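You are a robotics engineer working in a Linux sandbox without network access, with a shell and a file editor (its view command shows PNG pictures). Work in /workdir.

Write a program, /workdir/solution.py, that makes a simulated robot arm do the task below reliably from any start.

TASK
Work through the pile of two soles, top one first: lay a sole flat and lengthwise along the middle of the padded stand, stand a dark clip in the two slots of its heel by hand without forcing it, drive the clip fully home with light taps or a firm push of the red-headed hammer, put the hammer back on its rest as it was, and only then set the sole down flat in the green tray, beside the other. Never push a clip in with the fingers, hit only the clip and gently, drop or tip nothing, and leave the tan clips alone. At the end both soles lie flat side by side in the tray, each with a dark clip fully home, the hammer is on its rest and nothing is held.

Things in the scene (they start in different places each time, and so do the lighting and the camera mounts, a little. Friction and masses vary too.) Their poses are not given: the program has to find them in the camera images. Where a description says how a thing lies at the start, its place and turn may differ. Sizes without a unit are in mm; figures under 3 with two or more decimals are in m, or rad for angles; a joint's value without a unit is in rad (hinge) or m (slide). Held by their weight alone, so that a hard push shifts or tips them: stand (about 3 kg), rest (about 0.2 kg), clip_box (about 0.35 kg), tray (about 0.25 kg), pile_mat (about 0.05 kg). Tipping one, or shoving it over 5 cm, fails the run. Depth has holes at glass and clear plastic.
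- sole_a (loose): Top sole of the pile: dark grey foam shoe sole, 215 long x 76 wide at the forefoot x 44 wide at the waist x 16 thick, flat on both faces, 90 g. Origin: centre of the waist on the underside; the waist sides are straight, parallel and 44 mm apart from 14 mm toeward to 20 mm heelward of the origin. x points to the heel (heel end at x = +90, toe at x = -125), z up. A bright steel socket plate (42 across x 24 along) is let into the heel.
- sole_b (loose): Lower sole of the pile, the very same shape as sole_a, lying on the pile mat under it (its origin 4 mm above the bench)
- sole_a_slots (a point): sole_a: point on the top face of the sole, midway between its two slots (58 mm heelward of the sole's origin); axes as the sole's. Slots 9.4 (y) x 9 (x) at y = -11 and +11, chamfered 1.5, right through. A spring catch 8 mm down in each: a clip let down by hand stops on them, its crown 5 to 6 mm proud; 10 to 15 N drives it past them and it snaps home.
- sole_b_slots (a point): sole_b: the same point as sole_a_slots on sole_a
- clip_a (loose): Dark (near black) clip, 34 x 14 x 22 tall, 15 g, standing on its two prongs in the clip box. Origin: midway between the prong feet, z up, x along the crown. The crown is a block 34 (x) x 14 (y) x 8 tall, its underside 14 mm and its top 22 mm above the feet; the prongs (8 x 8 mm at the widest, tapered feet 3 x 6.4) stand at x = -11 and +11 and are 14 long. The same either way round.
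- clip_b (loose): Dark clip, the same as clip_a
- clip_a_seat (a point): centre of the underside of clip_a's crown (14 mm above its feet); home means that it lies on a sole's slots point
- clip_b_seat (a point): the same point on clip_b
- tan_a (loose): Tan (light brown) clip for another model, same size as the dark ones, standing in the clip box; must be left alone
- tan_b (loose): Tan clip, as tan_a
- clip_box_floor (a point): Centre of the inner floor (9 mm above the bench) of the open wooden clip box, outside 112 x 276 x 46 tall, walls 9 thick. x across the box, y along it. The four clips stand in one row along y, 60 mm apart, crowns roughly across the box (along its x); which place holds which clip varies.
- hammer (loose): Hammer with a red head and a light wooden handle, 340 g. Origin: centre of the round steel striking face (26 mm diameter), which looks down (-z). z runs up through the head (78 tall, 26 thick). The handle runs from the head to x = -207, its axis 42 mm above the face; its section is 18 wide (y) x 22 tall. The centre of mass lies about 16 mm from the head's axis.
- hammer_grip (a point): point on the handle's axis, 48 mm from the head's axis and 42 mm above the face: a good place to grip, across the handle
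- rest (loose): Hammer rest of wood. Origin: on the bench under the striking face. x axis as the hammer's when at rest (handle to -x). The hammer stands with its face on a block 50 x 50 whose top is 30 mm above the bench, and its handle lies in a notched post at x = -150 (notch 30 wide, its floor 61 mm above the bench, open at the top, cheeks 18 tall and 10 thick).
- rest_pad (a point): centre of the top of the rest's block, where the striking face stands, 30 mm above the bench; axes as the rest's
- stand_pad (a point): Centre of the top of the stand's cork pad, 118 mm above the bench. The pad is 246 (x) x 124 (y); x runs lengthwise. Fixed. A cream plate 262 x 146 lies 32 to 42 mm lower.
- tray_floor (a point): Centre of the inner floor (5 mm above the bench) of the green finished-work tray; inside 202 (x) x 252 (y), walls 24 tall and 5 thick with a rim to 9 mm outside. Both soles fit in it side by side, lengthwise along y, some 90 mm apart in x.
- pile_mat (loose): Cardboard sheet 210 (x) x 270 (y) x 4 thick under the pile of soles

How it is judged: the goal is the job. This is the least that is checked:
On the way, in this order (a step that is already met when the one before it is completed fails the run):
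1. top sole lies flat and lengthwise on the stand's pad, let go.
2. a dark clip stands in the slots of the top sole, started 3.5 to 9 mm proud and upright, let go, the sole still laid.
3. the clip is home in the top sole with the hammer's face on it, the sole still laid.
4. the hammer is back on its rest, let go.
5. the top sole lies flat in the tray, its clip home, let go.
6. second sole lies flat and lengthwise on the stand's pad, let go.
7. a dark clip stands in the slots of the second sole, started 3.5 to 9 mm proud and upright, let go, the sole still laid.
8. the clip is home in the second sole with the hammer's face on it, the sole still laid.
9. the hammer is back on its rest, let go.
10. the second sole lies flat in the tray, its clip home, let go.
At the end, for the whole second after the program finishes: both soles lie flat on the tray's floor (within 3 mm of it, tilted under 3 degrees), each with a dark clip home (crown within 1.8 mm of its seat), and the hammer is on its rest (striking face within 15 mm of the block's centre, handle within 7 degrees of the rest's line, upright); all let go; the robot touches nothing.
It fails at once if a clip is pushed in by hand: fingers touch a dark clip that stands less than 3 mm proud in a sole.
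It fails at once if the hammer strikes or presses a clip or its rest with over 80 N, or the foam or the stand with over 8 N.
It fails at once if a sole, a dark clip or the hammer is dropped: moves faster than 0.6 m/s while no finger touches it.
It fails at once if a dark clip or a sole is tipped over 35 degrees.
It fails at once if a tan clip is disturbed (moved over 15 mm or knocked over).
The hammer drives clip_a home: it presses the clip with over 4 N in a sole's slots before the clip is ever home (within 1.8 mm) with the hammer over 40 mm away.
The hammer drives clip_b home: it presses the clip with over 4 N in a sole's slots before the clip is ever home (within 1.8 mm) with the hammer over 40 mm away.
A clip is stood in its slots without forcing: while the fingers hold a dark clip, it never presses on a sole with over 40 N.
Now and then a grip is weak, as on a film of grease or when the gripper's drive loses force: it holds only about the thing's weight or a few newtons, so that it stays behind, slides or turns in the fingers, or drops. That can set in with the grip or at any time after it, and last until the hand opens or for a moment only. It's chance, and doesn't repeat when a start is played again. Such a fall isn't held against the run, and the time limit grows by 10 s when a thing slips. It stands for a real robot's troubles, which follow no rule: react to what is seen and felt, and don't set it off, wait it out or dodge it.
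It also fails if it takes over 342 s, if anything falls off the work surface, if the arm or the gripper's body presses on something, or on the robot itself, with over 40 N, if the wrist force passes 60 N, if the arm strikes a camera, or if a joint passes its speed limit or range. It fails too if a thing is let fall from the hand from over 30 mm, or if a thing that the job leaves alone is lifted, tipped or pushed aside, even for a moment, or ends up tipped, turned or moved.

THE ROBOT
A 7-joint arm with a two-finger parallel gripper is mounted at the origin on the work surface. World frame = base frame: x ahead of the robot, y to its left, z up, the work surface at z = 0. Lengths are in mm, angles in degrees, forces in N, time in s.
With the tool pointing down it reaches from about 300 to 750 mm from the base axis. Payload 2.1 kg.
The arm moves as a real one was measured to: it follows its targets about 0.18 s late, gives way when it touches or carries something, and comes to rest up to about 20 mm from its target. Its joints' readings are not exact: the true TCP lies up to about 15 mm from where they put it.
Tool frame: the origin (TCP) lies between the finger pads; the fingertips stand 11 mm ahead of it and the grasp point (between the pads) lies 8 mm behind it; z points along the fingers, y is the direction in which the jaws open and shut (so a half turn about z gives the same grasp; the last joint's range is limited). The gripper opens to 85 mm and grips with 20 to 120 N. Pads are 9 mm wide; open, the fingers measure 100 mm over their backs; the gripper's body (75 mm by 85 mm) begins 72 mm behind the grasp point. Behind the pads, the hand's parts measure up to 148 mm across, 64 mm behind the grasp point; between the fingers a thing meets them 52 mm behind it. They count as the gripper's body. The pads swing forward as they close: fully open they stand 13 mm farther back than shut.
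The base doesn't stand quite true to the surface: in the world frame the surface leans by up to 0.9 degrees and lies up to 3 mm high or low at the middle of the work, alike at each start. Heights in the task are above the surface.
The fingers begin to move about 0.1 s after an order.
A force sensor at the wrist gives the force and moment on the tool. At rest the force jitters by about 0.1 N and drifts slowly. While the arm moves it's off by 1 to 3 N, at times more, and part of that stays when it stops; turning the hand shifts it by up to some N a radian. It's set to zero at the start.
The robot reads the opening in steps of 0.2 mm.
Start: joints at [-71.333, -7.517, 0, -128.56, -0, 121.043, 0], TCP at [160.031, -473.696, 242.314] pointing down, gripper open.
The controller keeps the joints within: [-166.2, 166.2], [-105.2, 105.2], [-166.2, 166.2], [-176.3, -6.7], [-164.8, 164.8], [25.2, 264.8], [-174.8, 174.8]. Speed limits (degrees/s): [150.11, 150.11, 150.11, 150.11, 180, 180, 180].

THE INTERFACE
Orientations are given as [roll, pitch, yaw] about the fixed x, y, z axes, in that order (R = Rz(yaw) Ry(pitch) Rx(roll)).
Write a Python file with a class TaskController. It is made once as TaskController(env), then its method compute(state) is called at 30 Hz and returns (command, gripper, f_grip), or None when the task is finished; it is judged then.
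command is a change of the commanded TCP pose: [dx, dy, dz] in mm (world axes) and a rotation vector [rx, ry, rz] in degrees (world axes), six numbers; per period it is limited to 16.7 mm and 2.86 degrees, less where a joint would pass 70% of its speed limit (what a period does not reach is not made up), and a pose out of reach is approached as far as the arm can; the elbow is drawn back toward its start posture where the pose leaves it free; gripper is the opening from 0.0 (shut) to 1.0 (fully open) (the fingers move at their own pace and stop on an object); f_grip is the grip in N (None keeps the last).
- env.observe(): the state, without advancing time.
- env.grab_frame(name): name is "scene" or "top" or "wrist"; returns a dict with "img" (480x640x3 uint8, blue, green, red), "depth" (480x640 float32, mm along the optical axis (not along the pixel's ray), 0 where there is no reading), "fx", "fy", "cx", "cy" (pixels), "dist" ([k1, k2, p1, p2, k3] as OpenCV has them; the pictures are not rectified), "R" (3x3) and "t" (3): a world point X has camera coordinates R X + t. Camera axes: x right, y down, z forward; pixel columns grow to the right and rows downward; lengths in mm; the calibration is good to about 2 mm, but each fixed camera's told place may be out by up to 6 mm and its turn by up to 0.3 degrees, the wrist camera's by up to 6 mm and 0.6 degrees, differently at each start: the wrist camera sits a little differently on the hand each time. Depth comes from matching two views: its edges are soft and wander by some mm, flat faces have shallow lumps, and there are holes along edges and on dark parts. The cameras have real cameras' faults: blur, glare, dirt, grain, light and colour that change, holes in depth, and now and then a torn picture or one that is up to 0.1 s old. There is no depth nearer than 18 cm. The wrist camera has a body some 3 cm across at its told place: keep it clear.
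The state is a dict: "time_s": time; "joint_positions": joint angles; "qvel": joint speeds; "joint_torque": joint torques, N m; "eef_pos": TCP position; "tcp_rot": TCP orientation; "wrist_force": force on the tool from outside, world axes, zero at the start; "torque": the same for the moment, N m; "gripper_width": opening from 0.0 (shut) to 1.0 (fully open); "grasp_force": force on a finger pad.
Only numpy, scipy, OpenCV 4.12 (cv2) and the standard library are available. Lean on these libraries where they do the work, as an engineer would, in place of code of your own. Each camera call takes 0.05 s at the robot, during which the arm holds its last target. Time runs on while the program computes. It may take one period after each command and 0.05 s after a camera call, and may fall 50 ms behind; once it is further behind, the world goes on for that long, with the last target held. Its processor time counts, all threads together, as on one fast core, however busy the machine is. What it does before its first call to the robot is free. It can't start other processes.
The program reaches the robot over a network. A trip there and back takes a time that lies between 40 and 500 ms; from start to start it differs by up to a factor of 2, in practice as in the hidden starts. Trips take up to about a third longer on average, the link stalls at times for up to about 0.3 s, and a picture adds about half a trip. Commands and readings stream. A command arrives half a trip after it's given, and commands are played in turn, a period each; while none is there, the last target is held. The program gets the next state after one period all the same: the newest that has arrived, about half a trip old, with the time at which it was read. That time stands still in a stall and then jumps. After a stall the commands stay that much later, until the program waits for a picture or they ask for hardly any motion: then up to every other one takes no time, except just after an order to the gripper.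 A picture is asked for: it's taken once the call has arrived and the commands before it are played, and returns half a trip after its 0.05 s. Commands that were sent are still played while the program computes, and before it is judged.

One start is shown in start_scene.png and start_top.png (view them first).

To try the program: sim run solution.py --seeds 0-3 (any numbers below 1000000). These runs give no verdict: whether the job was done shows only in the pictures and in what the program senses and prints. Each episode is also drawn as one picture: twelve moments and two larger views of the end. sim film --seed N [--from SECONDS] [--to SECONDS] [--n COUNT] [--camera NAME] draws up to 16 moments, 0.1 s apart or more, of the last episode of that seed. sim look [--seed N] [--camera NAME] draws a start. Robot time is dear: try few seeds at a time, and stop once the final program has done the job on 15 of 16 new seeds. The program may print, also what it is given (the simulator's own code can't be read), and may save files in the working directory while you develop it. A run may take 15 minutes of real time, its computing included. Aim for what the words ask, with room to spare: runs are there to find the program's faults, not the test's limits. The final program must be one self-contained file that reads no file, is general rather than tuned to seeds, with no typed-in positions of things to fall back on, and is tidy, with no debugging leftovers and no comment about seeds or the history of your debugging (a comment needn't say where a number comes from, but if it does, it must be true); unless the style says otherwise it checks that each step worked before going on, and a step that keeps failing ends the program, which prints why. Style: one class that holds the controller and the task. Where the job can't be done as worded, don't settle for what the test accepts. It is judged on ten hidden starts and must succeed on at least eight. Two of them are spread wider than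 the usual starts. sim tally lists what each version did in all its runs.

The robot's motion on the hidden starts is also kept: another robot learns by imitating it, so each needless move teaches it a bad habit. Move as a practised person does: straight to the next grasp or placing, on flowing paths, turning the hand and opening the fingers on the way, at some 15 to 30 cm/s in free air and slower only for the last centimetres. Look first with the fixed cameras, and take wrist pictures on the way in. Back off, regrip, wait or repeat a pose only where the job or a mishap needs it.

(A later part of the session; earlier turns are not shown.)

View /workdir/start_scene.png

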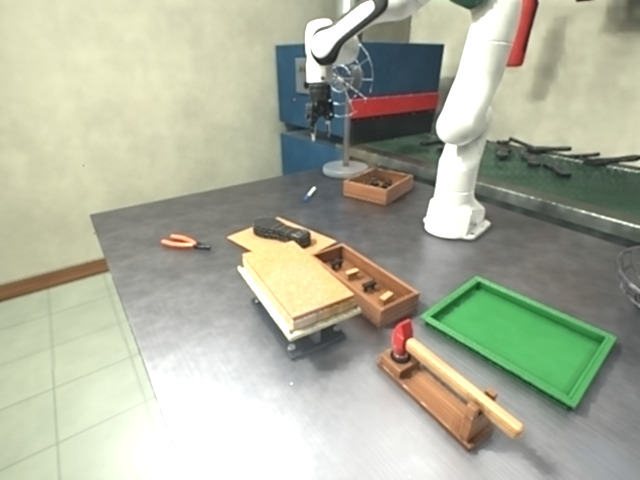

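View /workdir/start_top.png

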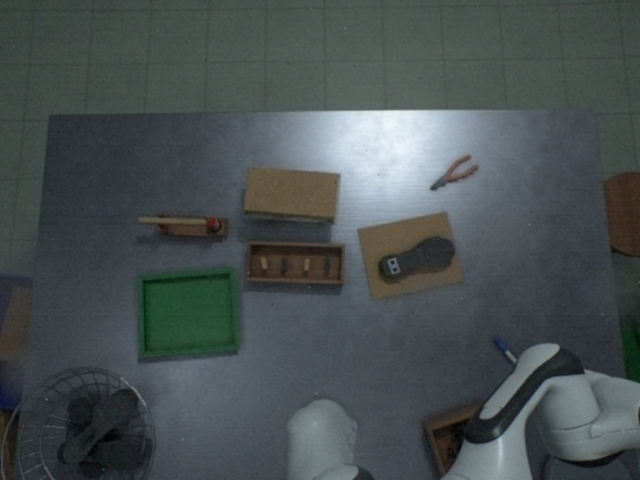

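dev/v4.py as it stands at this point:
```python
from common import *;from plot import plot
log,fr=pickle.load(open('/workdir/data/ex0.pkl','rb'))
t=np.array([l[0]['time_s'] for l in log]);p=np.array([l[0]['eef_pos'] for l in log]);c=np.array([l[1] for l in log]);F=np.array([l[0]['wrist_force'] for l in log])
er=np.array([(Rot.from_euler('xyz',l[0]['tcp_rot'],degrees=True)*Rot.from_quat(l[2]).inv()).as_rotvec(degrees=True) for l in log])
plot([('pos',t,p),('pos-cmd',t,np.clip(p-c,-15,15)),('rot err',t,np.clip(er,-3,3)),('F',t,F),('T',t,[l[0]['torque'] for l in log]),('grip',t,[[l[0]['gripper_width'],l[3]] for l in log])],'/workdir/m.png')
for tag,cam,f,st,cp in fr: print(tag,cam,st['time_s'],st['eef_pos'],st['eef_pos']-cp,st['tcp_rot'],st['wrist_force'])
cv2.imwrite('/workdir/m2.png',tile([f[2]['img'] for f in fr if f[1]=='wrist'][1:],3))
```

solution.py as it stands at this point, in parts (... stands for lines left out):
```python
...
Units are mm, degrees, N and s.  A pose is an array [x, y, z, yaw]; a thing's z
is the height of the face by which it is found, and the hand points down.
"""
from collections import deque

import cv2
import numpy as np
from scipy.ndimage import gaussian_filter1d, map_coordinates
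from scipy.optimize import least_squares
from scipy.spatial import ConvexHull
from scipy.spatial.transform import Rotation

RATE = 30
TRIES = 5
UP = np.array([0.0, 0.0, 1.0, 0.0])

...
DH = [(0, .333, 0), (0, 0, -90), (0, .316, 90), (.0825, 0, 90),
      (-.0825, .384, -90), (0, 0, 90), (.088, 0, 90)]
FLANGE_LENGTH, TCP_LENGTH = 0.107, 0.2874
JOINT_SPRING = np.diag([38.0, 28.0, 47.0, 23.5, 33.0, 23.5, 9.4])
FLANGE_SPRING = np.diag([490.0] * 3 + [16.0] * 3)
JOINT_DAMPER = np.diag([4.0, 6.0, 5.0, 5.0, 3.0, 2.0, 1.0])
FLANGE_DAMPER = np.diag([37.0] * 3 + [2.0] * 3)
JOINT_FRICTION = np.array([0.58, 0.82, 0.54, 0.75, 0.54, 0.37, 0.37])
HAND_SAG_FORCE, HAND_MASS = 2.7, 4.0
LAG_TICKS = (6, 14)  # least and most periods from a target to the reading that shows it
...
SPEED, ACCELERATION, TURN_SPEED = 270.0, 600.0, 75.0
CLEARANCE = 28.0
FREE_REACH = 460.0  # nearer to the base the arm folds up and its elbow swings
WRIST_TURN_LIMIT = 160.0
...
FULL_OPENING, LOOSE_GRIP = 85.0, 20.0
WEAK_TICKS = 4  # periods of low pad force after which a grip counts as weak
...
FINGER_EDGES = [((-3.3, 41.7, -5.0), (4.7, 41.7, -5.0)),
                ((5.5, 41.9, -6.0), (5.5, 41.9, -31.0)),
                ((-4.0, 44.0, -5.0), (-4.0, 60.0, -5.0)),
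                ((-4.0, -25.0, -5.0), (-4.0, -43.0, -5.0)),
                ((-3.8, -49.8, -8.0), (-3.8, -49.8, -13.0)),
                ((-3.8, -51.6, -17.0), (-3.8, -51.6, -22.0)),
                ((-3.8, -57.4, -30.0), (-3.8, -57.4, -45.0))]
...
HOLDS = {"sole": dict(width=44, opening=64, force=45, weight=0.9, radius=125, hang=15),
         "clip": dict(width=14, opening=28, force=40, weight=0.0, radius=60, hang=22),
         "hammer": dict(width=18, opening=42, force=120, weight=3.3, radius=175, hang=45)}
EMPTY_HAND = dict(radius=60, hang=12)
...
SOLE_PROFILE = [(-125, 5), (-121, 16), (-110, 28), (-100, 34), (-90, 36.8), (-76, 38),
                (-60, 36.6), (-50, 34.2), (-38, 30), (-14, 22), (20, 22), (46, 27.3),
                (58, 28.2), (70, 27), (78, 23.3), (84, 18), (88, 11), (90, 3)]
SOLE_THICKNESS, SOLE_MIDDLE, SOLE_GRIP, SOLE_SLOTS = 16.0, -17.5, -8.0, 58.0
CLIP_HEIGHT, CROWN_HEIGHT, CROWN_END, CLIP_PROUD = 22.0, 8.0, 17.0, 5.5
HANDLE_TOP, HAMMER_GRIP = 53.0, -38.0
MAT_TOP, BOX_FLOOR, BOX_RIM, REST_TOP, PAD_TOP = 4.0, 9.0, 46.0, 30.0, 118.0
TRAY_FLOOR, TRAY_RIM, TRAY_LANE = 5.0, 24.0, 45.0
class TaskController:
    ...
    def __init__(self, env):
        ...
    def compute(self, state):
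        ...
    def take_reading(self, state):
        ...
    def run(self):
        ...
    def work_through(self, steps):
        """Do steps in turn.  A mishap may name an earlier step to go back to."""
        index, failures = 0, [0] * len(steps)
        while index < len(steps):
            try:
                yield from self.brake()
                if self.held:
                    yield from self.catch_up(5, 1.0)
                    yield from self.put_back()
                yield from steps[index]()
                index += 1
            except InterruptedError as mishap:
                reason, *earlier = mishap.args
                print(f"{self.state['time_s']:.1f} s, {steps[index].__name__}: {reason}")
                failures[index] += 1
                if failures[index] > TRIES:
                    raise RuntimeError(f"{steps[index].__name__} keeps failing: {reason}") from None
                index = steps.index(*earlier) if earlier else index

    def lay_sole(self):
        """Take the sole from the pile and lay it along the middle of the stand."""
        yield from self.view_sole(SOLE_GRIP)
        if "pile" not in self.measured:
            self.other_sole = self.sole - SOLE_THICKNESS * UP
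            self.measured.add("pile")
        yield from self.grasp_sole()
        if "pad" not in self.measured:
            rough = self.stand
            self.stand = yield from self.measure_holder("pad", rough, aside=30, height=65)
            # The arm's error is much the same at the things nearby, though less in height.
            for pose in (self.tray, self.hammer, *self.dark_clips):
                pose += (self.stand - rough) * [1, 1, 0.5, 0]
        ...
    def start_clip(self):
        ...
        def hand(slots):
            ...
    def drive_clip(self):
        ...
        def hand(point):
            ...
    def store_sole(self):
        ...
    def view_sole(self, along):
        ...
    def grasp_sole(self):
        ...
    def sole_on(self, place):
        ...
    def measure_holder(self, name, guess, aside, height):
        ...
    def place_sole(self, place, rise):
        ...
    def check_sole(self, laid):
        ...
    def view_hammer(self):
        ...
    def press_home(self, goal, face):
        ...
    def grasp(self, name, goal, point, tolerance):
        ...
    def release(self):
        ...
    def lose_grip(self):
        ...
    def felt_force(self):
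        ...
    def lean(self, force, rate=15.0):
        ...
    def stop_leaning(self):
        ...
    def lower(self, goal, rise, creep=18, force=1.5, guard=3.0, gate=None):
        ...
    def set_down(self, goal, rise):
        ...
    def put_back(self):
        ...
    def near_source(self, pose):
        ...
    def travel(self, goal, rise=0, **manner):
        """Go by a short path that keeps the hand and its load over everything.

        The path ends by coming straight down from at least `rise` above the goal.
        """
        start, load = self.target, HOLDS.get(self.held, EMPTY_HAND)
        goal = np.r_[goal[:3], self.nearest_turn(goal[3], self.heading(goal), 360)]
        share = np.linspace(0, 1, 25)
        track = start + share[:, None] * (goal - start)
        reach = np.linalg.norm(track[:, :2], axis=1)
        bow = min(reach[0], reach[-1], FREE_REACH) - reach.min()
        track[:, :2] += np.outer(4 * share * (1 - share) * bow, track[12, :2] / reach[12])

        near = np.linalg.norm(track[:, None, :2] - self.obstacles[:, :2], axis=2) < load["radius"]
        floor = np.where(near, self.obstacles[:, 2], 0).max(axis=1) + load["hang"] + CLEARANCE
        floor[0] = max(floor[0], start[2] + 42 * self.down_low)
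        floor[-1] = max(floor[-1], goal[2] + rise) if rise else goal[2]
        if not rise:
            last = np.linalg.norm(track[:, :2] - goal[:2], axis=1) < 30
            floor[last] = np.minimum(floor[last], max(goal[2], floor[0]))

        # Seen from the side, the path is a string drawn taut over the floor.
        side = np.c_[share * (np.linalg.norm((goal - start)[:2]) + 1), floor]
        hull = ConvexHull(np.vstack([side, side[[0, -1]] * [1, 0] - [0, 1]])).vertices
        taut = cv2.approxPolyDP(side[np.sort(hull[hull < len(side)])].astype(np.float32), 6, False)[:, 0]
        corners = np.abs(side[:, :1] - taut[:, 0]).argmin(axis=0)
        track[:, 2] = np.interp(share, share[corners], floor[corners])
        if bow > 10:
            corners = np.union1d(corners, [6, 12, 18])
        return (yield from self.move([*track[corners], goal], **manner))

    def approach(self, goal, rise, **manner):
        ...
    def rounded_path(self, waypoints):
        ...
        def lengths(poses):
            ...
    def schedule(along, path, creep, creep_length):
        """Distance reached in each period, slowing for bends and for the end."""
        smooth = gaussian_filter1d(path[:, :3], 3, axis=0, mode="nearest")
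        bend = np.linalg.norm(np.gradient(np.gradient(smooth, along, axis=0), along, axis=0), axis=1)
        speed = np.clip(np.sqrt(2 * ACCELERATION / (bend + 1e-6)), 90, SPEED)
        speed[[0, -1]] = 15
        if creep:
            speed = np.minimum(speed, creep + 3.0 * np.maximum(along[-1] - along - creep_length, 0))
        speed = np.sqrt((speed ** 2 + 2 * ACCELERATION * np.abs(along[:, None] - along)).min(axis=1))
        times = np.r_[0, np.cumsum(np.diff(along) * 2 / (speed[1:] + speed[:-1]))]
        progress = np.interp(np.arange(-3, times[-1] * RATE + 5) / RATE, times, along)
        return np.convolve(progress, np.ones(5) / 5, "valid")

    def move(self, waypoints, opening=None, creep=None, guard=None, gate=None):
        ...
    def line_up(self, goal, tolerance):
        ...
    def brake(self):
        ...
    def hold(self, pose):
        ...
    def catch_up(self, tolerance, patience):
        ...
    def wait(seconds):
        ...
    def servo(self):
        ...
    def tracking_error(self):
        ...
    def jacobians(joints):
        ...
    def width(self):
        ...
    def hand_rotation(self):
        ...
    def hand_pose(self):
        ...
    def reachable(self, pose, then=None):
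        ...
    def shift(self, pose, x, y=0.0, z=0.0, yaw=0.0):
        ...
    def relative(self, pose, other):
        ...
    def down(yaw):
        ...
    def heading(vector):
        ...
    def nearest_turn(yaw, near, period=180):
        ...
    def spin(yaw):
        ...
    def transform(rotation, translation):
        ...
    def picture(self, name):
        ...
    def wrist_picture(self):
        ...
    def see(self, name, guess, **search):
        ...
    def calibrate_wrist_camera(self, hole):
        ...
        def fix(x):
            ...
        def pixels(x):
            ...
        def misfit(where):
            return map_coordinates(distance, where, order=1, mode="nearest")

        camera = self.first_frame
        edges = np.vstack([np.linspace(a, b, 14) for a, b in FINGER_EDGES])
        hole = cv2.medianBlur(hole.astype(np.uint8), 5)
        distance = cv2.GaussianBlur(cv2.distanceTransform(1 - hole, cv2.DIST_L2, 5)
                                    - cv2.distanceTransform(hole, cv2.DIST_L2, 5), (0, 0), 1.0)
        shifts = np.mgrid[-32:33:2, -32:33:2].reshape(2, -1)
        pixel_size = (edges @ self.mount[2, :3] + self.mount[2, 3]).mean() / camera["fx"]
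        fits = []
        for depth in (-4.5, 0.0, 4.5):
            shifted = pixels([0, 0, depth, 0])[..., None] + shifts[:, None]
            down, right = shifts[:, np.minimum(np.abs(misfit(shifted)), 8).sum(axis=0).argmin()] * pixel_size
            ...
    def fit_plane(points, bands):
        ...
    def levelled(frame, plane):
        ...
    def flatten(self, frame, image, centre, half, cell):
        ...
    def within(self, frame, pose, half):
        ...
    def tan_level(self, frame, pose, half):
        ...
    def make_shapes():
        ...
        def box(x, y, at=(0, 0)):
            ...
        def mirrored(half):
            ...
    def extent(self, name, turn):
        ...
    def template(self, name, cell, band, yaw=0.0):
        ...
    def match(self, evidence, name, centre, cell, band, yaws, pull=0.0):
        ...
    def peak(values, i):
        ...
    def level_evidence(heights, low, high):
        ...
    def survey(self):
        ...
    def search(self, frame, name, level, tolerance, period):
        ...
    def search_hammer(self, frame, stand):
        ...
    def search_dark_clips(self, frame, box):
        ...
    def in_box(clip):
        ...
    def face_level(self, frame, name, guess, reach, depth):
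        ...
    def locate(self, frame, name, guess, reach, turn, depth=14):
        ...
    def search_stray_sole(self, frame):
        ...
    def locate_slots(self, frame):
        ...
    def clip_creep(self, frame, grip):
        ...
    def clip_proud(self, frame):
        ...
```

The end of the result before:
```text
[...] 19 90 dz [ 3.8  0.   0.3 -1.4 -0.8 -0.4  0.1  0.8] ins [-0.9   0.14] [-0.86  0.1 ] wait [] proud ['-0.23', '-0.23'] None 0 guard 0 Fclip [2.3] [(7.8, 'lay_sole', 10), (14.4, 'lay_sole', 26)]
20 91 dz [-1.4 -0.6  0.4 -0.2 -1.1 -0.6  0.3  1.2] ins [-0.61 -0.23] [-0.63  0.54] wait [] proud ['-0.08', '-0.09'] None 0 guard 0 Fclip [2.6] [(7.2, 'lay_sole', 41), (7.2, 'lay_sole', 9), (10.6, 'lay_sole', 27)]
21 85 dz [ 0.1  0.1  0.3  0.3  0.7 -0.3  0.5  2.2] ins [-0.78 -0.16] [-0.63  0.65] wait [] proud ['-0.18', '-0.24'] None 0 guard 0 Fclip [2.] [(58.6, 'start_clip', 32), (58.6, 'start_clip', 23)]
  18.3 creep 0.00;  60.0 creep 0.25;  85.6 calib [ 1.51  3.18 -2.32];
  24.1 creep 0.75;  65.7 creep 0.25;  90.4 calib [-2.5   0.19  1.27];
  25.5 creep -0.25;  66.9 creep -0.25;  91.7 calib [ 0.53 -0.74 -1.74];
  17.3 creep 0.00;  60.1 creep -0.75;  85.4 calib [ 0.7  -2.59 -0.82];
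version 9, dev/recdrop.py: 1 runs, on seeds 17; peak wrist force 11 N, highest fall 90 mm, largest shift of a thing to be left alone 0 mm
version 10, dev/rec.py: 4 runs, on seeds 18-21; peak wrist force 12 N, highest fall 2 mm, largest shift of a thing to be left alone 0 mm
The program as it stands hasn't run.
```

```bash
cd /workdir/dev && python3 show.py 20 3 20; cp ../m.png ../m20.png;  python3 show.py 19 12 22; cd ..; sim film --seed 19 --from 14 --to 19 --n 12 --camera wrist
```

View /workdir/m20.png

View /workdir/m.png

```text
   5.0 locate sole -> [435.65 286.8   40.08  89.22] rel [ 2.14 -9.17  4.08 -1.15] 0.58
   6.4 line_up 0.00 [ 0.94 -0.55] [ 0.94 -0.55]
   7.0 grasp 41.79 45.97 err [ 0.77 -0.98  1.93 -0.03]
   7.2 WEAK 9.43 43.33
   7.6 == lay_sole
   8.5 locate sole -> [436.26 285.59  40.65  88.39] rel [-1.2  -0.63  0.56 -0.83] 0.51
   9.8 line_up 0.00 [-0.86  0.48] [-0.86  0.48]
  10.4 grasp 41.35 49.44 err [0.82 0.22 1.23 0.24]
  10.7 WEAK 10.00 43.33
  11.0 == lay_sole
  11.9 locate sole -> [433.22 285.03  40.66  88.82] rel [-0.64  3.02  0.01  0.42] 0.50
  13.3 line_up 0.00 [-0.06  0.1 ] [-0.06  0.1 ]
  13.9 grasp 41.35 49.25 err [ 0.94  0.3   1.69 -0.03]
  16.4 locate pad -> [697.22 -96.36 126.83  88.07] rel [-6.49 -6.14  8.83 -2.06] 0.24
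  18.6 set_down err [-0.85  0.1  -1.37  0.08] F [ 0.13  0.72 -0.4 ] -0.16
  18.9 == start_clip
  13.7 locate pad -> [680.47  21.15 128.85  81.71] rel [-14.4   -1.28  10.85  -1.79] 0.21
  14.4 WEAK 26.10 42.23
  15.8 set_down err [0.5  0.96 3.78 0.04] F [-0.06  0.76  0.64] 0.08
  17.8 locate sole -> [683.1   38.89 142.97  81.65] rel [ 0.44 -0.04 -1.88 -0.07] 0.59
  17.8 == start_clip
  20.4 locate crown -> [495.86  -0.79  35.6  202.32] rel [-1.17 -2.02 -0.83  4.11] 0.82
  21.5 line_up 0.00 [-0.84 -0.59] [-0.84 -0.59]
picture: /workdir/pics/part_1_19.png
```

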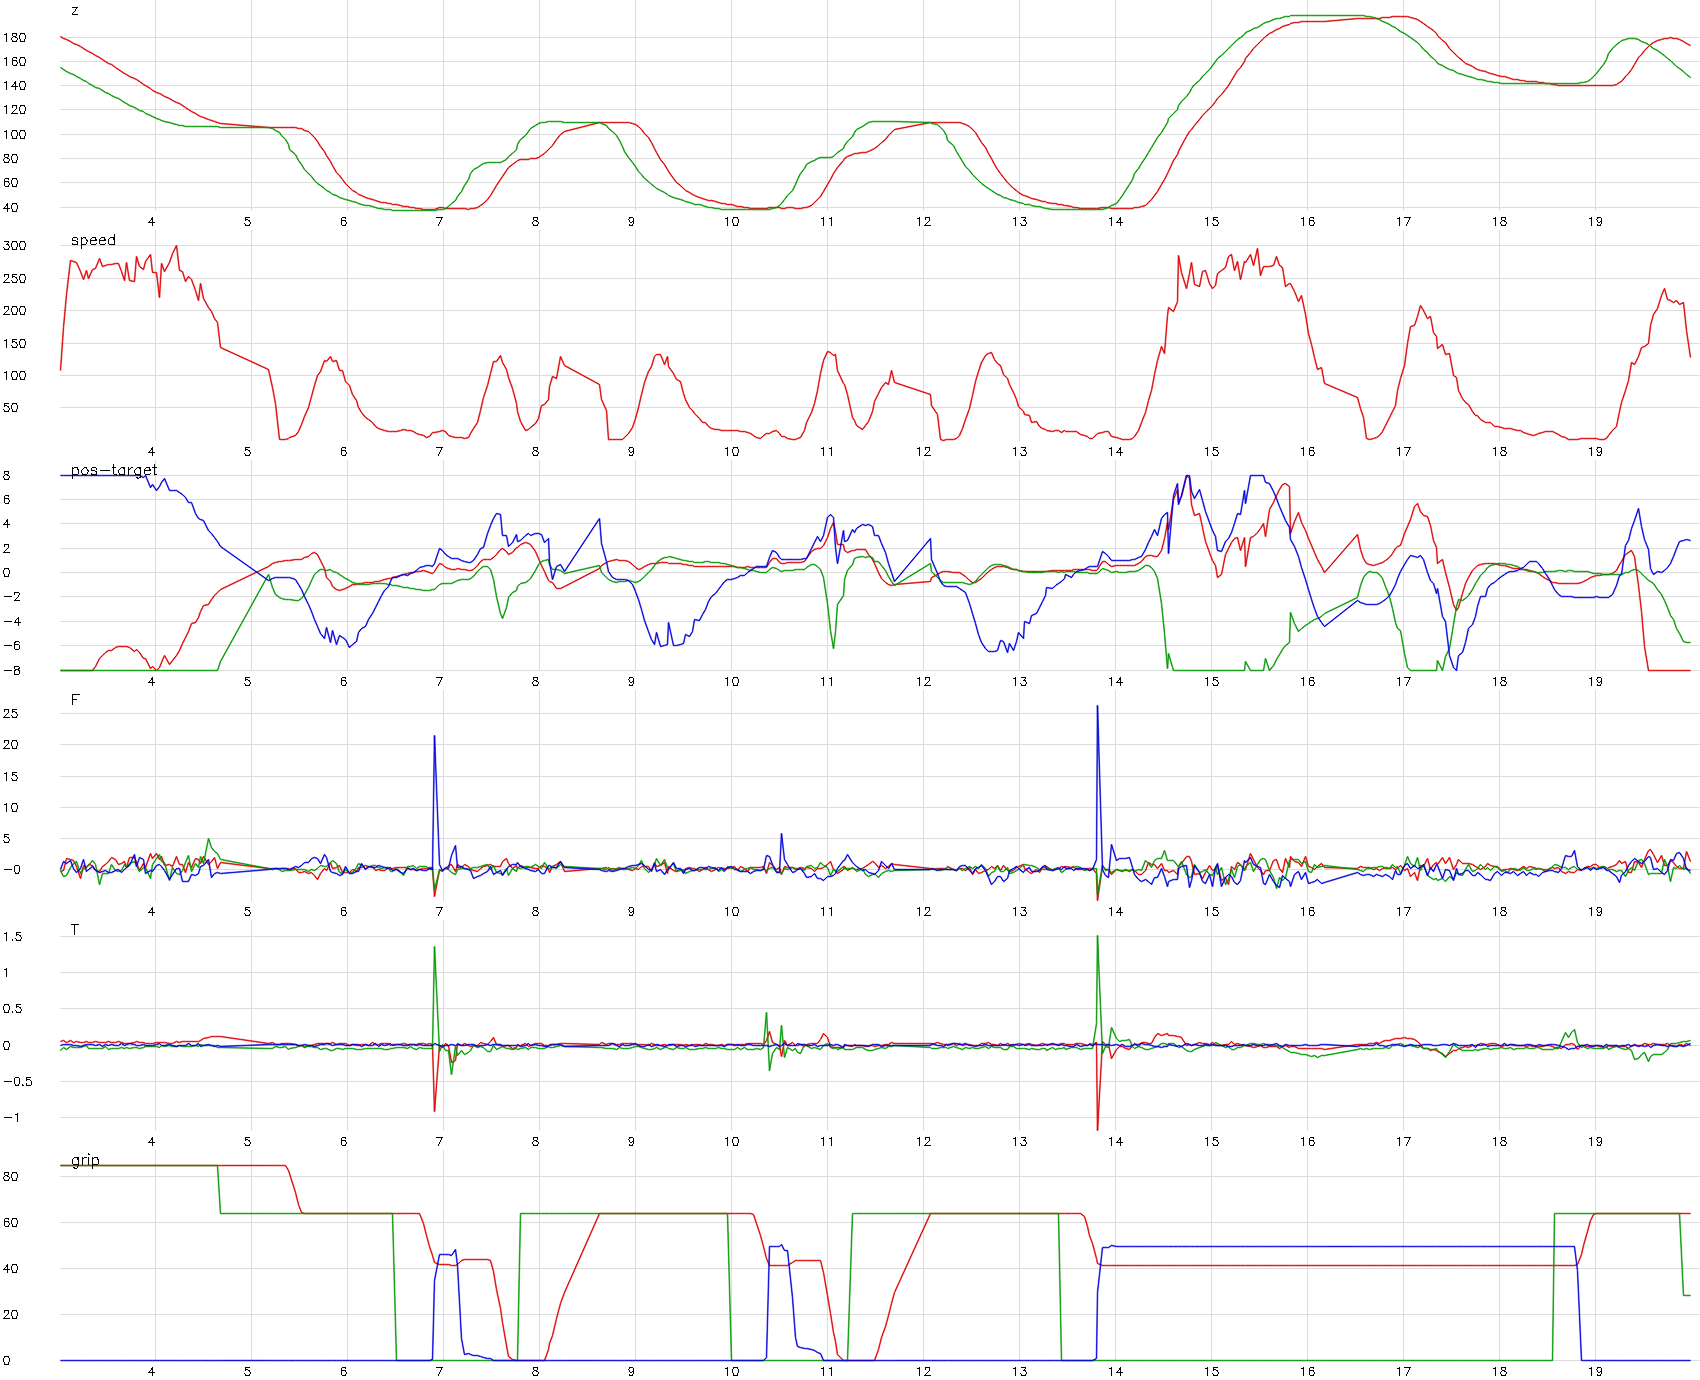

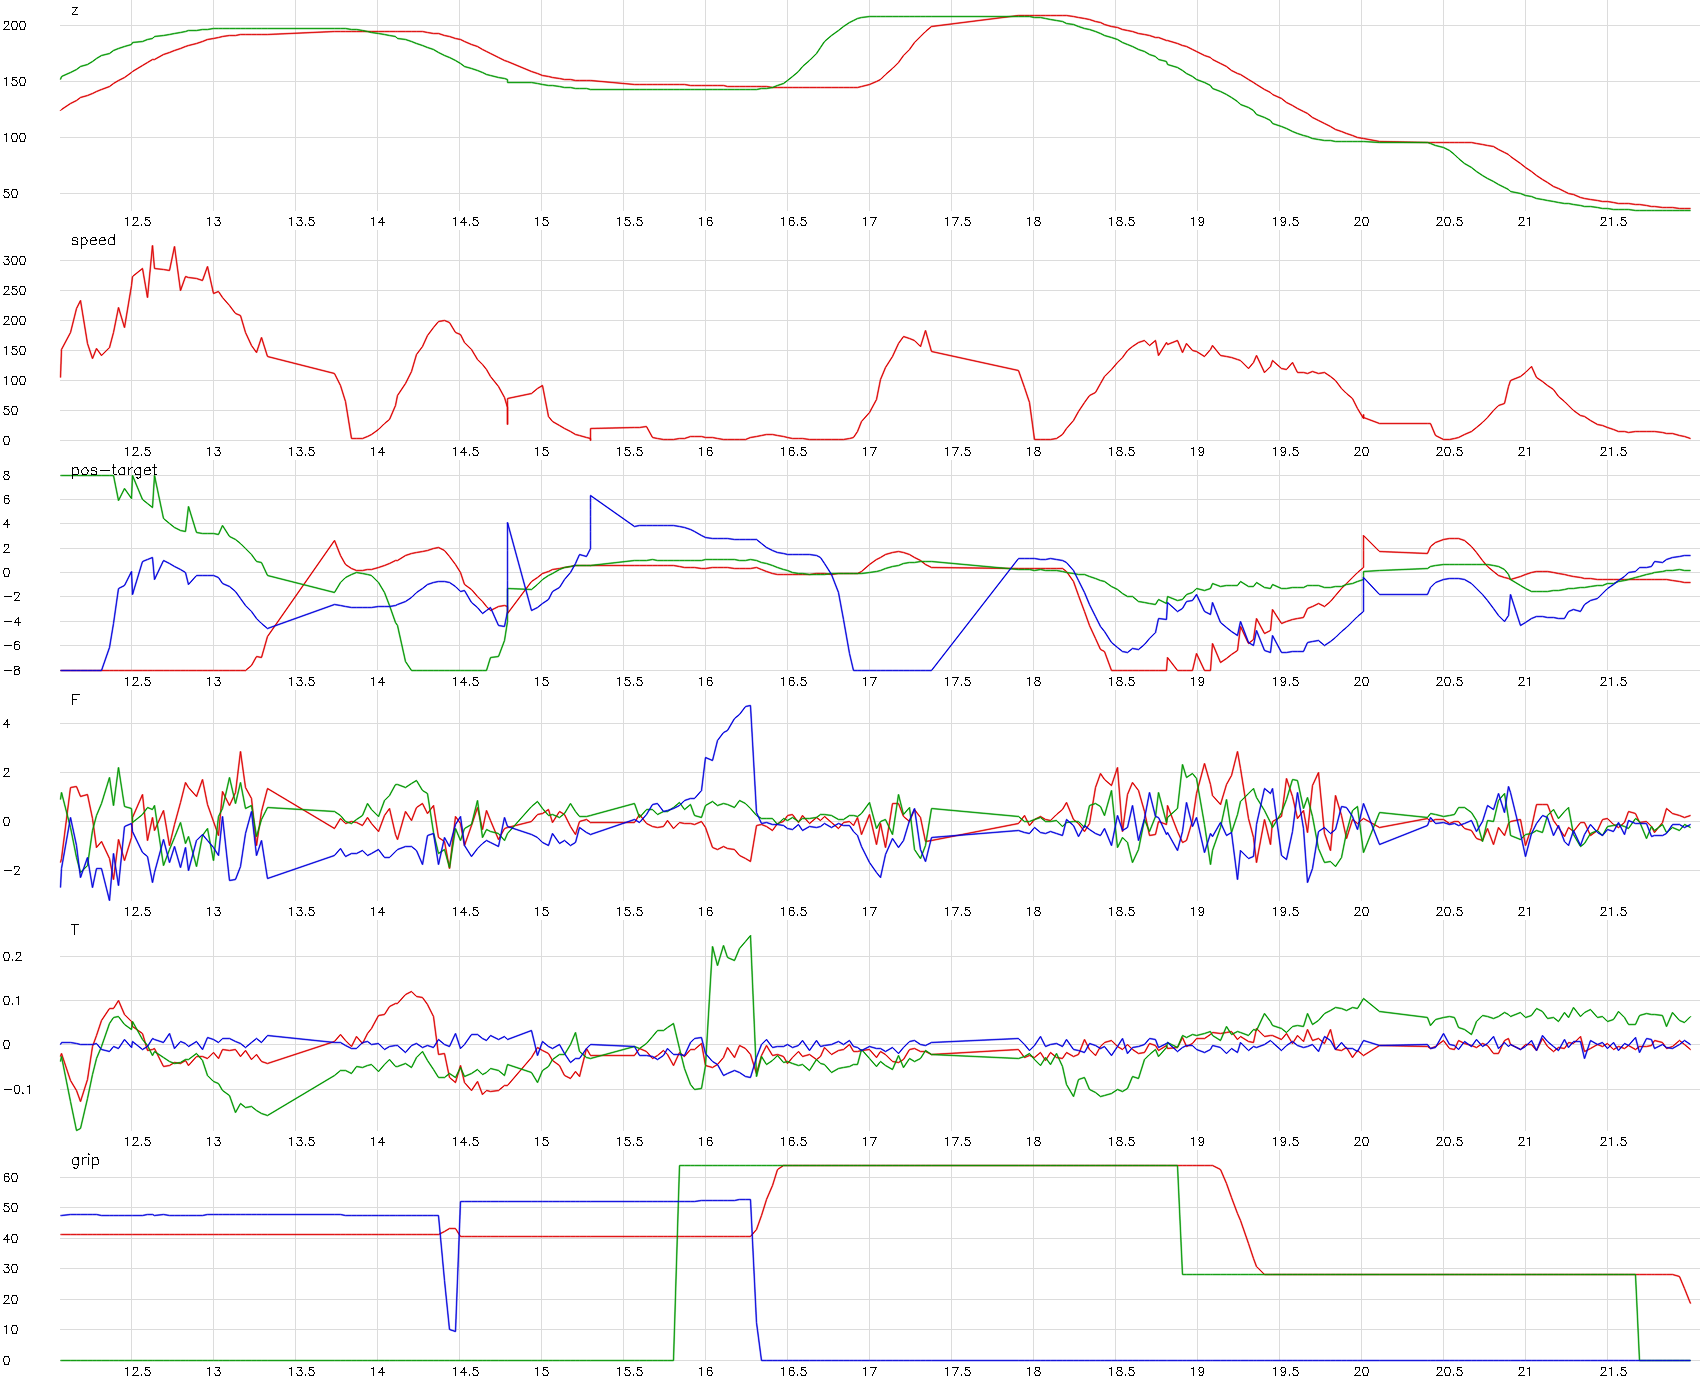

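```bash
cd /workdir && python3 - <<'P'
s=open('solution.py').read()
def rep(a,b):
    global s
    assert s.count(a)==1,a
    s=s.replace(a,b)
rep('''            try:
                yield from self.brake()
                if self.held:
                    yield from self.catch_up(5, 1.0)
                    yield from self.put_back()
                yield from steps[index]()
                index += 1
            except InterruptedError as mishap:
                reason, *earlier = mishap.args
                print(f"{self.state['time_s']:.1f} s, {steps[index].__name__}: {reason}")
                failures[index] += 1
                if failures[index] > TRIES:
                    raise RuntimeError(f"{steps[index].__name__} keeps failing: {reason}") from None
                index = steps.index(*earlier) if earlier else index
''','''            try:
                yield from steps[index]()
                index += 1
            except InterruptedError as mishap:
                reason, *earlier = mishap.args
                print(f"{self.state['time_s']:.1f} s, {steps[index].__name__}: {reason}")
                yield from self.recover()
                failures[index] += 1
                if failures[index] == TRIES:
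                    raise RuntimeError(f"{steps[index].__name__} keeps failing: {reason}") from None
                index = steps.index(*earlier) if earlier else index

    def recover(self):
        """Come to rest and put back what is in the hand, unless that slips out meanwhile."""
        try:
            yield from self.brake()
            if self.held:
                yield from self.catch_up(5, 1.0)
                yield from self.put_back()
        except InterruptedError as mishap:
            print(f"{self.state['time_s']:.1f} s: {mishap}")
            yield from self.brake()
''')
open('solution.py','w').write(s)
P
python3 -m pyflakes solution.py 2>&1 | head; awk 'length>120' solution.py; wc -l solution.py
python3 - <<'P'
import re
s=open('/workdir/solution.py').read()
names=set(re.findall(r'\b[A-Z][A-Z_]{1,}\b',s))|set(re.findall(r'def (\w+)',s))|set(re.findall(r'self\.(\w+)',s))|{'deque','least_squares','ConvexHull','map_coordinates','gaussian_filter1d'}
print([n for n in names if len(re.findall(r'\b'+n+r'\b',s))<2])
P
sed -n 1,235p solution.py
```

```text
1027 solution.py
['MORPH_GRADIENT', 'INTER_AREA', 'DIST_HUBER', 'compute', 'INTER_LINEAR', 'TM_CCORR', 'MORPH_ELLIPSE', '__init__']
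"""Fit a dark clip into each of two soles and lay the soles in the tray.

The top camera gives the layout.  Each thing is measured again with the wrist
camera on the way in, so that the arm's own position error drops out.  The arm
is soft and its joints stick, so a servo adds the offsets that friction, loads
and wanted contact forces need.

Units are mm, degrees, N and s.  A pose is an array [x, y, z, yaw]; a thing's z
is the height of the face by which it is found, and the hand points down.
"""
from collections import deque

import cv2
import numpy as np
from scipy.ndimage import gaussian_filter1d, map_coordinates
from scipy.optimize import least_squares
from scipy.spatial import ConvexHull
from scipy.spatial.transform import Rotation

RATE = 30
TRIES = 5
UP = np.array([0.0, 0.0, 1.0, 0.0])

# The arm: modified DH rows (a and d in m, alpha in degrees); springs, dampers and friction in SI units.
DH = [(0, .333, 0), (0, 0, -90), (0, .316, 90), (.0825, 0, 90),
      (-.0825, .384, -90), (0, 0, 90), (.088, 0, 90)]
FLANGE_LENGTH, TCP_LENGTH = 0.107, 0.2874
JOINT_SPRING = np.diag([38.0, 28.0, 47.0, 23.5, 33.0, 23.5, 9.4])
FLANGE_SPRING = np.diag([490.0] * 3 + [16.0] * 3)
JOINT_DAMPER = np.diag([4.0, 6.0, 5.0, 5.0, 3.0, 2.0, 1.0])
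FLANGE_DAMPER = np.diag([37.0] * 3 + [2.0] * 3)
JOINT_FRICTION = np.array([0.58, 0.82, 0.54, 0.75, 0.54, 0.37, 0.37])
HAND_SAG_FORCE, HAND_MASS = 2.7, 4.0
LAG_TICKS = (6, 14)  # least and most periods from a target to the reading that shows it

# Motion
SPEED, ACCELERATION, TURN_SPEED = 270.0, 600.0, 75.0
CLEARANCE = 28.0
FREE_REACH = 460.0  # nearer to the base the arm folds up and its elbow swings
WRIST_TURN_LIMIT = 160.0

# Gripper
FULL_OPENING, LOOSE_GRIP = 85.0, 20.0
WEAK_TICKS = 4  # periods of low pad force after which a grip counts as weak
# Edges of the open fingers in the tool frame, as the wrist camera's depth shows them.
FINGER_EDGES = [((-3.3, 41.7, -5.0), (4.7, 41.7, -5.0)),
                ((5.5, 41.9, -6.0), (5.5, 41.9, -31.0)),
                ((-4.0, 44.0, -5.0), (-4.0, 60.0, -5.0)),
                ((-4.0, -25.0, -5.0), (-4.0, -43.0, -5.0)),
                ((-3.8, -49.8, -8.0), (-3.8, -49.8, -13.0)),
                ((-3.8, -51.6, -17.0), (-3.8, -51.6, -22.0)),
                ((-3.8, -57.4, -30.0), (-3.8, -57.4, -45.0))]

# How each thing is held: its width between the pads, the opening round it, the
# grip, its weight, and how far it reaches round and below the TCP.
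HOLDS = {"sole": dict(width=44, opening=64, force=45, weight=0.9, radius=125, hang=15),
         "clip": dict(width=14, opening=28, force=40, weight=0.0, radius=60, hang=22),
         "hammer": dict(width=18, opening=42, force=120, weight=3.3, radius=175, hang=45)}
EMPTY_HAND = dict(radius=60, hang=12)

# Sizes and heights of the things; the profile is the sole's half width along its x.
SOLE_PROFILE = [(-125, 5), (-121, 16), (-110, 28), (-100, 34), (-90, 36.8), (-76, 38),
                (-60, 36.6), (-50, 34.2), (-38, 30), (-14, 22), (20, 22), (46, 27.3),
                (58, 28.2), (70, 27), (78, 23.3), (84, 18), (88, 11), (90, 3)]
SOLE_THICKNESS, SOLE_MIDDLE, SOLE_GRIP, SOLE_SLOTS = 16.0, -17.5, -8.0, 58.0
CLIP_HEIGHT, CROWN_HEIGHT, CROWN_END, CLIP_PROUD = 22.0, 8.0, 17.0, 5.5
HANDLE_TOP, HAMMER_GRIP = 53.0, -38.0
MAT_TOP, BOX_FLOOR, BOX_RIM, REST_TOP, PAD_TOP = 4.0, 9.0, 46.0, 30.0, 118.0
TRAY_FLOOR, TRAY_RIM, TRAY_LANE = 5.0, 24.0, 45.0


class TaskController:
    """Runs the job as a generator that yields once per control period.

    A step that fails raises InterruptedError and is tried again; RuntimeError
    ends the program.
    """

    def __init__(self, env):
        self.env = env
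        self.job = self.run()
        self.state, self.stale_ticks = None, 0
        self.forces, self.unloaded_force = deque(maxlen=4), 0.0

        # Servo
        self.target = self.sent = self.history = None
        self.trimming, self.down_low = True, False
        self.friction_state, self.offset, self.trim = np.zeros(7), np.zeros(6), np.zeros(6)
        self.weight, self.push, self.push_point = 0.0, 0.0, np.zeros(3)

        # Gripper: what it holds, and the hand pose that puts it back
        self.opening, self.grip_force = FULL_OPENING, LOOSE_GRIP
        self.held = self.held_width = self.source = None
        self.weak_ticks, self.grip_faltered = 0, False

        # Cameras
        self.shapes, self.rays = self.make_shapes(), {}
        self.first_frame = self.mount = self.mount_fix = None

        # What is known of the scene
        self.stand = self.tray = self.hammer = self.hammer_home = self.obstacles = None
        self.sole = self.other_sole = self.grip_on_sole = self.clip = None
        self.dark_clips, self.measured = [], set()
        self.soles_done, self.sole_astray, self.clip_driven = 0, False, False

    def compute(self, state):
        self.take_reading(state)
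        try:
            if self.held and self.width() < self.held_width - 4:
                self.job.throw(self.lose_grip())
            else:
                next(self.job)
        except StopIteration:
            return None
        except RuntimeError as reason:
            print(f"Stopped at {state['time_s']:.1f} s: {reason}")
            return None
        return self.servo(), self.opening / FULL_OPENING, self.grip_force

    def take_reading(self, state):
        stale = self.state is not None and state["time_s"] <= self.state["time_s"]
        self.state, self.stale_ticks = state, self.stale_ticks + 1 if stale else 0
        self.forces.append(state["wrist_force"][2])
        if self.held and state["grasp_force"] < 0.5 * self.grip_force:
            self.weak_ticks += not stale
            self.grip_faltered = True
        else:
            self.weak_ticks = 0

    # ---------------------------------------------------------------- the job

    def run(self):
        self.sent = (np.array(self.state["eef_pos"], float), self.hand_rotation())
        self.hold(self.hand_pose())
        self.survey()
        self.first_frame = self.picture("wrist")
        self.mount = self.first_frame["T"] @ self.transform(self.sent[1].as_matrix(), self.sent[0])
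        for clip in self.dark_clips:
            self.clip, self.clip_driven = clip, False
            yield from self.work_through([self.lay_sole, self.start_clip, self.drive_clip, self.store_sole])
            self.sole, self.other_sole = self.other_sole, self.sole
            self.soles_done += 1
        print("Both soles are in the tray with their clips home.")

    def work_through(self, steps):
        """Do steps in turn.  A mishap may name an earlier step to go back to."""
        index, failures = 0, [0] * len(steps)
        while index < len(steps):
            try:
                yield from steps[index]()
                index += 1
            except InterruptedError as mishap:
                reason, *earlier = mishap.args
                print(f"{self.state['time_s']:.1f} s, {steps[index].__name__}: {reason}")
                yield from self.recover()
                failures[index] += 1
                if failures[index] == TRIES:
                    raise RuntimeError(f"{steps[index].__name__} keeps failing: {reason}") from None
                index = steps.index(*earlier) if earlier else index

    def recover(self):
        """Come to rest and put back what is in the hand, unless that slips out meanwhile."""
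        try:
            yield from self.brake()
            if self.held:
                yield from self.catch_up(5, 1.0)
                yield from self.put_back()
        except InterruptedError as mishap:
            print(f"{self.state['time_s']:.1f} s: {mishap}")
            yield from self.brake()

    def lay_sole(self):
        """Take the sole from the pile and lay it along the middle of the stand."""
        yield from self.view_sole(SOLE_GRIP)
        if "pile" not in self.measured:
            self.other_sole = self.sole - SOLE_THICKNESS * UP
            self.measured.add("pile")
        yield from self.grasp_sole()
        if "pad" not in self.measured:
            rough = self.stand
            self.stand = yield from self.measure_holder("pad", rough, aside=30, height=65)
            # The arm's error is much the same at the things nearby, though less in height.
            for pose in (self.tray, self.hammer, *self.dark_clips):
                pose += (self.stand - rough) * [1, 1, 0.5, 0]
        laid, smooth = yield from self.place_sole(self.stand, rise=35)
        if not smooth:
            yield from self.check_sole(laid)

    def start_clip(self):
        """Take a dark clip and stand it in the sole's slots."""
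        def hand(slots):
            return self.shift(self.reachable(slots + [0, 0, CLIP_PROUD + CROWN_HEIGHT, 90]), *-grip)

        hover = self.reachable(self.clip + 60 * UP, then=self.sole[3] + 90)
        yield from self.travel(hover, opening=HOLDS["clip"]["opening"])
        clip, frame = yield from self.see("crown", self.clip, reach=16, turn=40, depth=10)
        if self.tan_level(frame, clip, (12, 4)) > 0.85 * self.tan_level(frame, clip, 30) and self.in_box(clip):
            raise InterruptedError("the clip in view is not a dark one")
        self.clip = clip
        grip = yield from self.grasp("clip", self.reachable(clip), clip, tolerance=1.5)

        for _ in range(2):
            yield from self.travel(hand(self.shift(self.sole, SOLE_SLOTS)) + 32 * UP)
            self.sole, frame = yield from self.see("sole", self.sole, reach=20, turn=10)
            if abs(self.clip_creep(frame, grip)) > 1.8:
                raise InterruptedError("the clip has moved in the fingers")
            goal = hand(self.locate_slots(frame))
            yield from self.lower(goal, rise=24, creep=12, force=2.5, gate=(11, 0.8))
            if self.hand_pose()[2] - goal[2] < 3.0:
                self.clip = self.shift(self.hand_pose(), *grip)
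                yield from self.release()
                return
            self.stop_leaning()
        raise InterruptedError("the clip does not enter the slots")

    def drive_clip(self):
        """Press the clip home with the hammer and put the hammer back."""
        def hand(point):
            return self.shift(np.r_[point[:3], self.hammer_home[3] + 180], *-face)

        yield from self.view_hammer()
        grasp = self.shift(self.hammer, HAMMER_GRIP, 0, -19, 180)
        face = yield from self.grasp("hammer", grasp, self.hammer - HANDLE_TOP * UP, tolerance=2.0)
        self.source = hand(self.hammer_home - HANDLE_TOP * UP)
        if self.clip_driven:
            yield from self.move([self.target + 25 * UP])
        else:
            yield from self.travel(self.shift(hand(self.clip), 24, 0, 30))
            self.clip, _ = yield from self.see("crown", self.clip, reach=10, turn=8, depth=7)
            yield from self.press_home(hand(self.clip), face)
        self.hammer = self.hammer_home
        if not (yield from self.put_back()):
            yield from self.view_hammer()
            if (np.abs(self.relative(self.hammer_home, self.hammer)) > [8, 8, 4, 3]).any():
                raise InterruptedError("the hammer does not lie on its rest as it did")
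```

```bash
cd /workdir && md5sum solution.py && sim run solution.py --seeds 100-103 | tee -a dev/final.txt; sim tally | tail -2
```

```text
ac20fcbeffafe2bde0cce27f18eabe5b  solution.py
seed 100: ran (99.44 s, 1.29 s of it while the program computed)
  peaks (forces smoothed over 0.04 s; joint_speed as a share of its limit): {'wrist_N': 11.66, 'joint_speed': 0.47}
  printed:
    62.4 s, start_clip: the grip on the clip is weak
    Both soles are in the tray with their clips home.
seed 101: ran (87.43 s, 1.07 s of it while the program computed)
  peaks (forces smoothed over 0.04 s; joint_speed as a share of its limit): {'wrist_N': 12.38, 'joint_speed': 0.41}
  printed:
    Both soles are in the tray with their clips home.
seed 102: ran (96.72 s, 0.92 s of it while the program computed)
  peaks (forces smoothed over 0.04 s; joint_speed as a share of its limit): {'wrist_N': 12.22, 'joint_speed': 0.5}
  printed:
    5.6 s, lay_sole: the grip on the sole is weak
    Both soles are in the tray with their clips home.
seed 103: ran (91.92 s, 1.22 s of it while the program computed)
  peaks (forces smoothed over 0.04 s; joint_speed as a share of its limit): {'wrist_N': 12.86, 'joint_speed': 0.46}
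  printed:
    Both soles are in the tray with their clips home.
seed 100 drawn, picture: /workdir/pics/film_54_100.png
seed 101 drawn, picture: /workdir/pics/film_54_101.png
seed 102 drawn, picture: /workdir/pics/film_54_102.png
seed 103 drawn, picture: /workdir/pics/film_54_103.png
4 run
version 10, dev/rec.py: 4 runs, on seeds 18-21; peak wrist force 12 N, highest fall 2 mm, largest shift of a thing to be left alone 0 mm
version 11, solution.py as it stands: 4 runs, on seeds 100-103; peak wrist force 13 N, highest fall 2 mm, largest shift of a thing to be left alone 0 mm
```

```bash
cd /workdir && cat > dev/ends.py <<'P'
import sys,glob,cv2,numpy as np
rows=[]
for s in sys.argv[1:]:
    f=sorted(glob.glob(f'/workdir/pics/film_*_{s}.png'),key=lambda n:int(n.split('_')[1]))[-1];im=cv2.imread(f)
    e=np.hstack([im[675:],cv2.resize(im[450:675,900:],(600,450),interpolation=cv2.INTER_CUBIC)]);cv2.putText(e,s,(250,30),0,1,(0,0,255),2);rows.append(e)
cv2.imwrite('/workdir/m2.png',np.vstack(rows))
P
python3 dev/ends.py 100 101 102 103
```

View /workdir/m2.png

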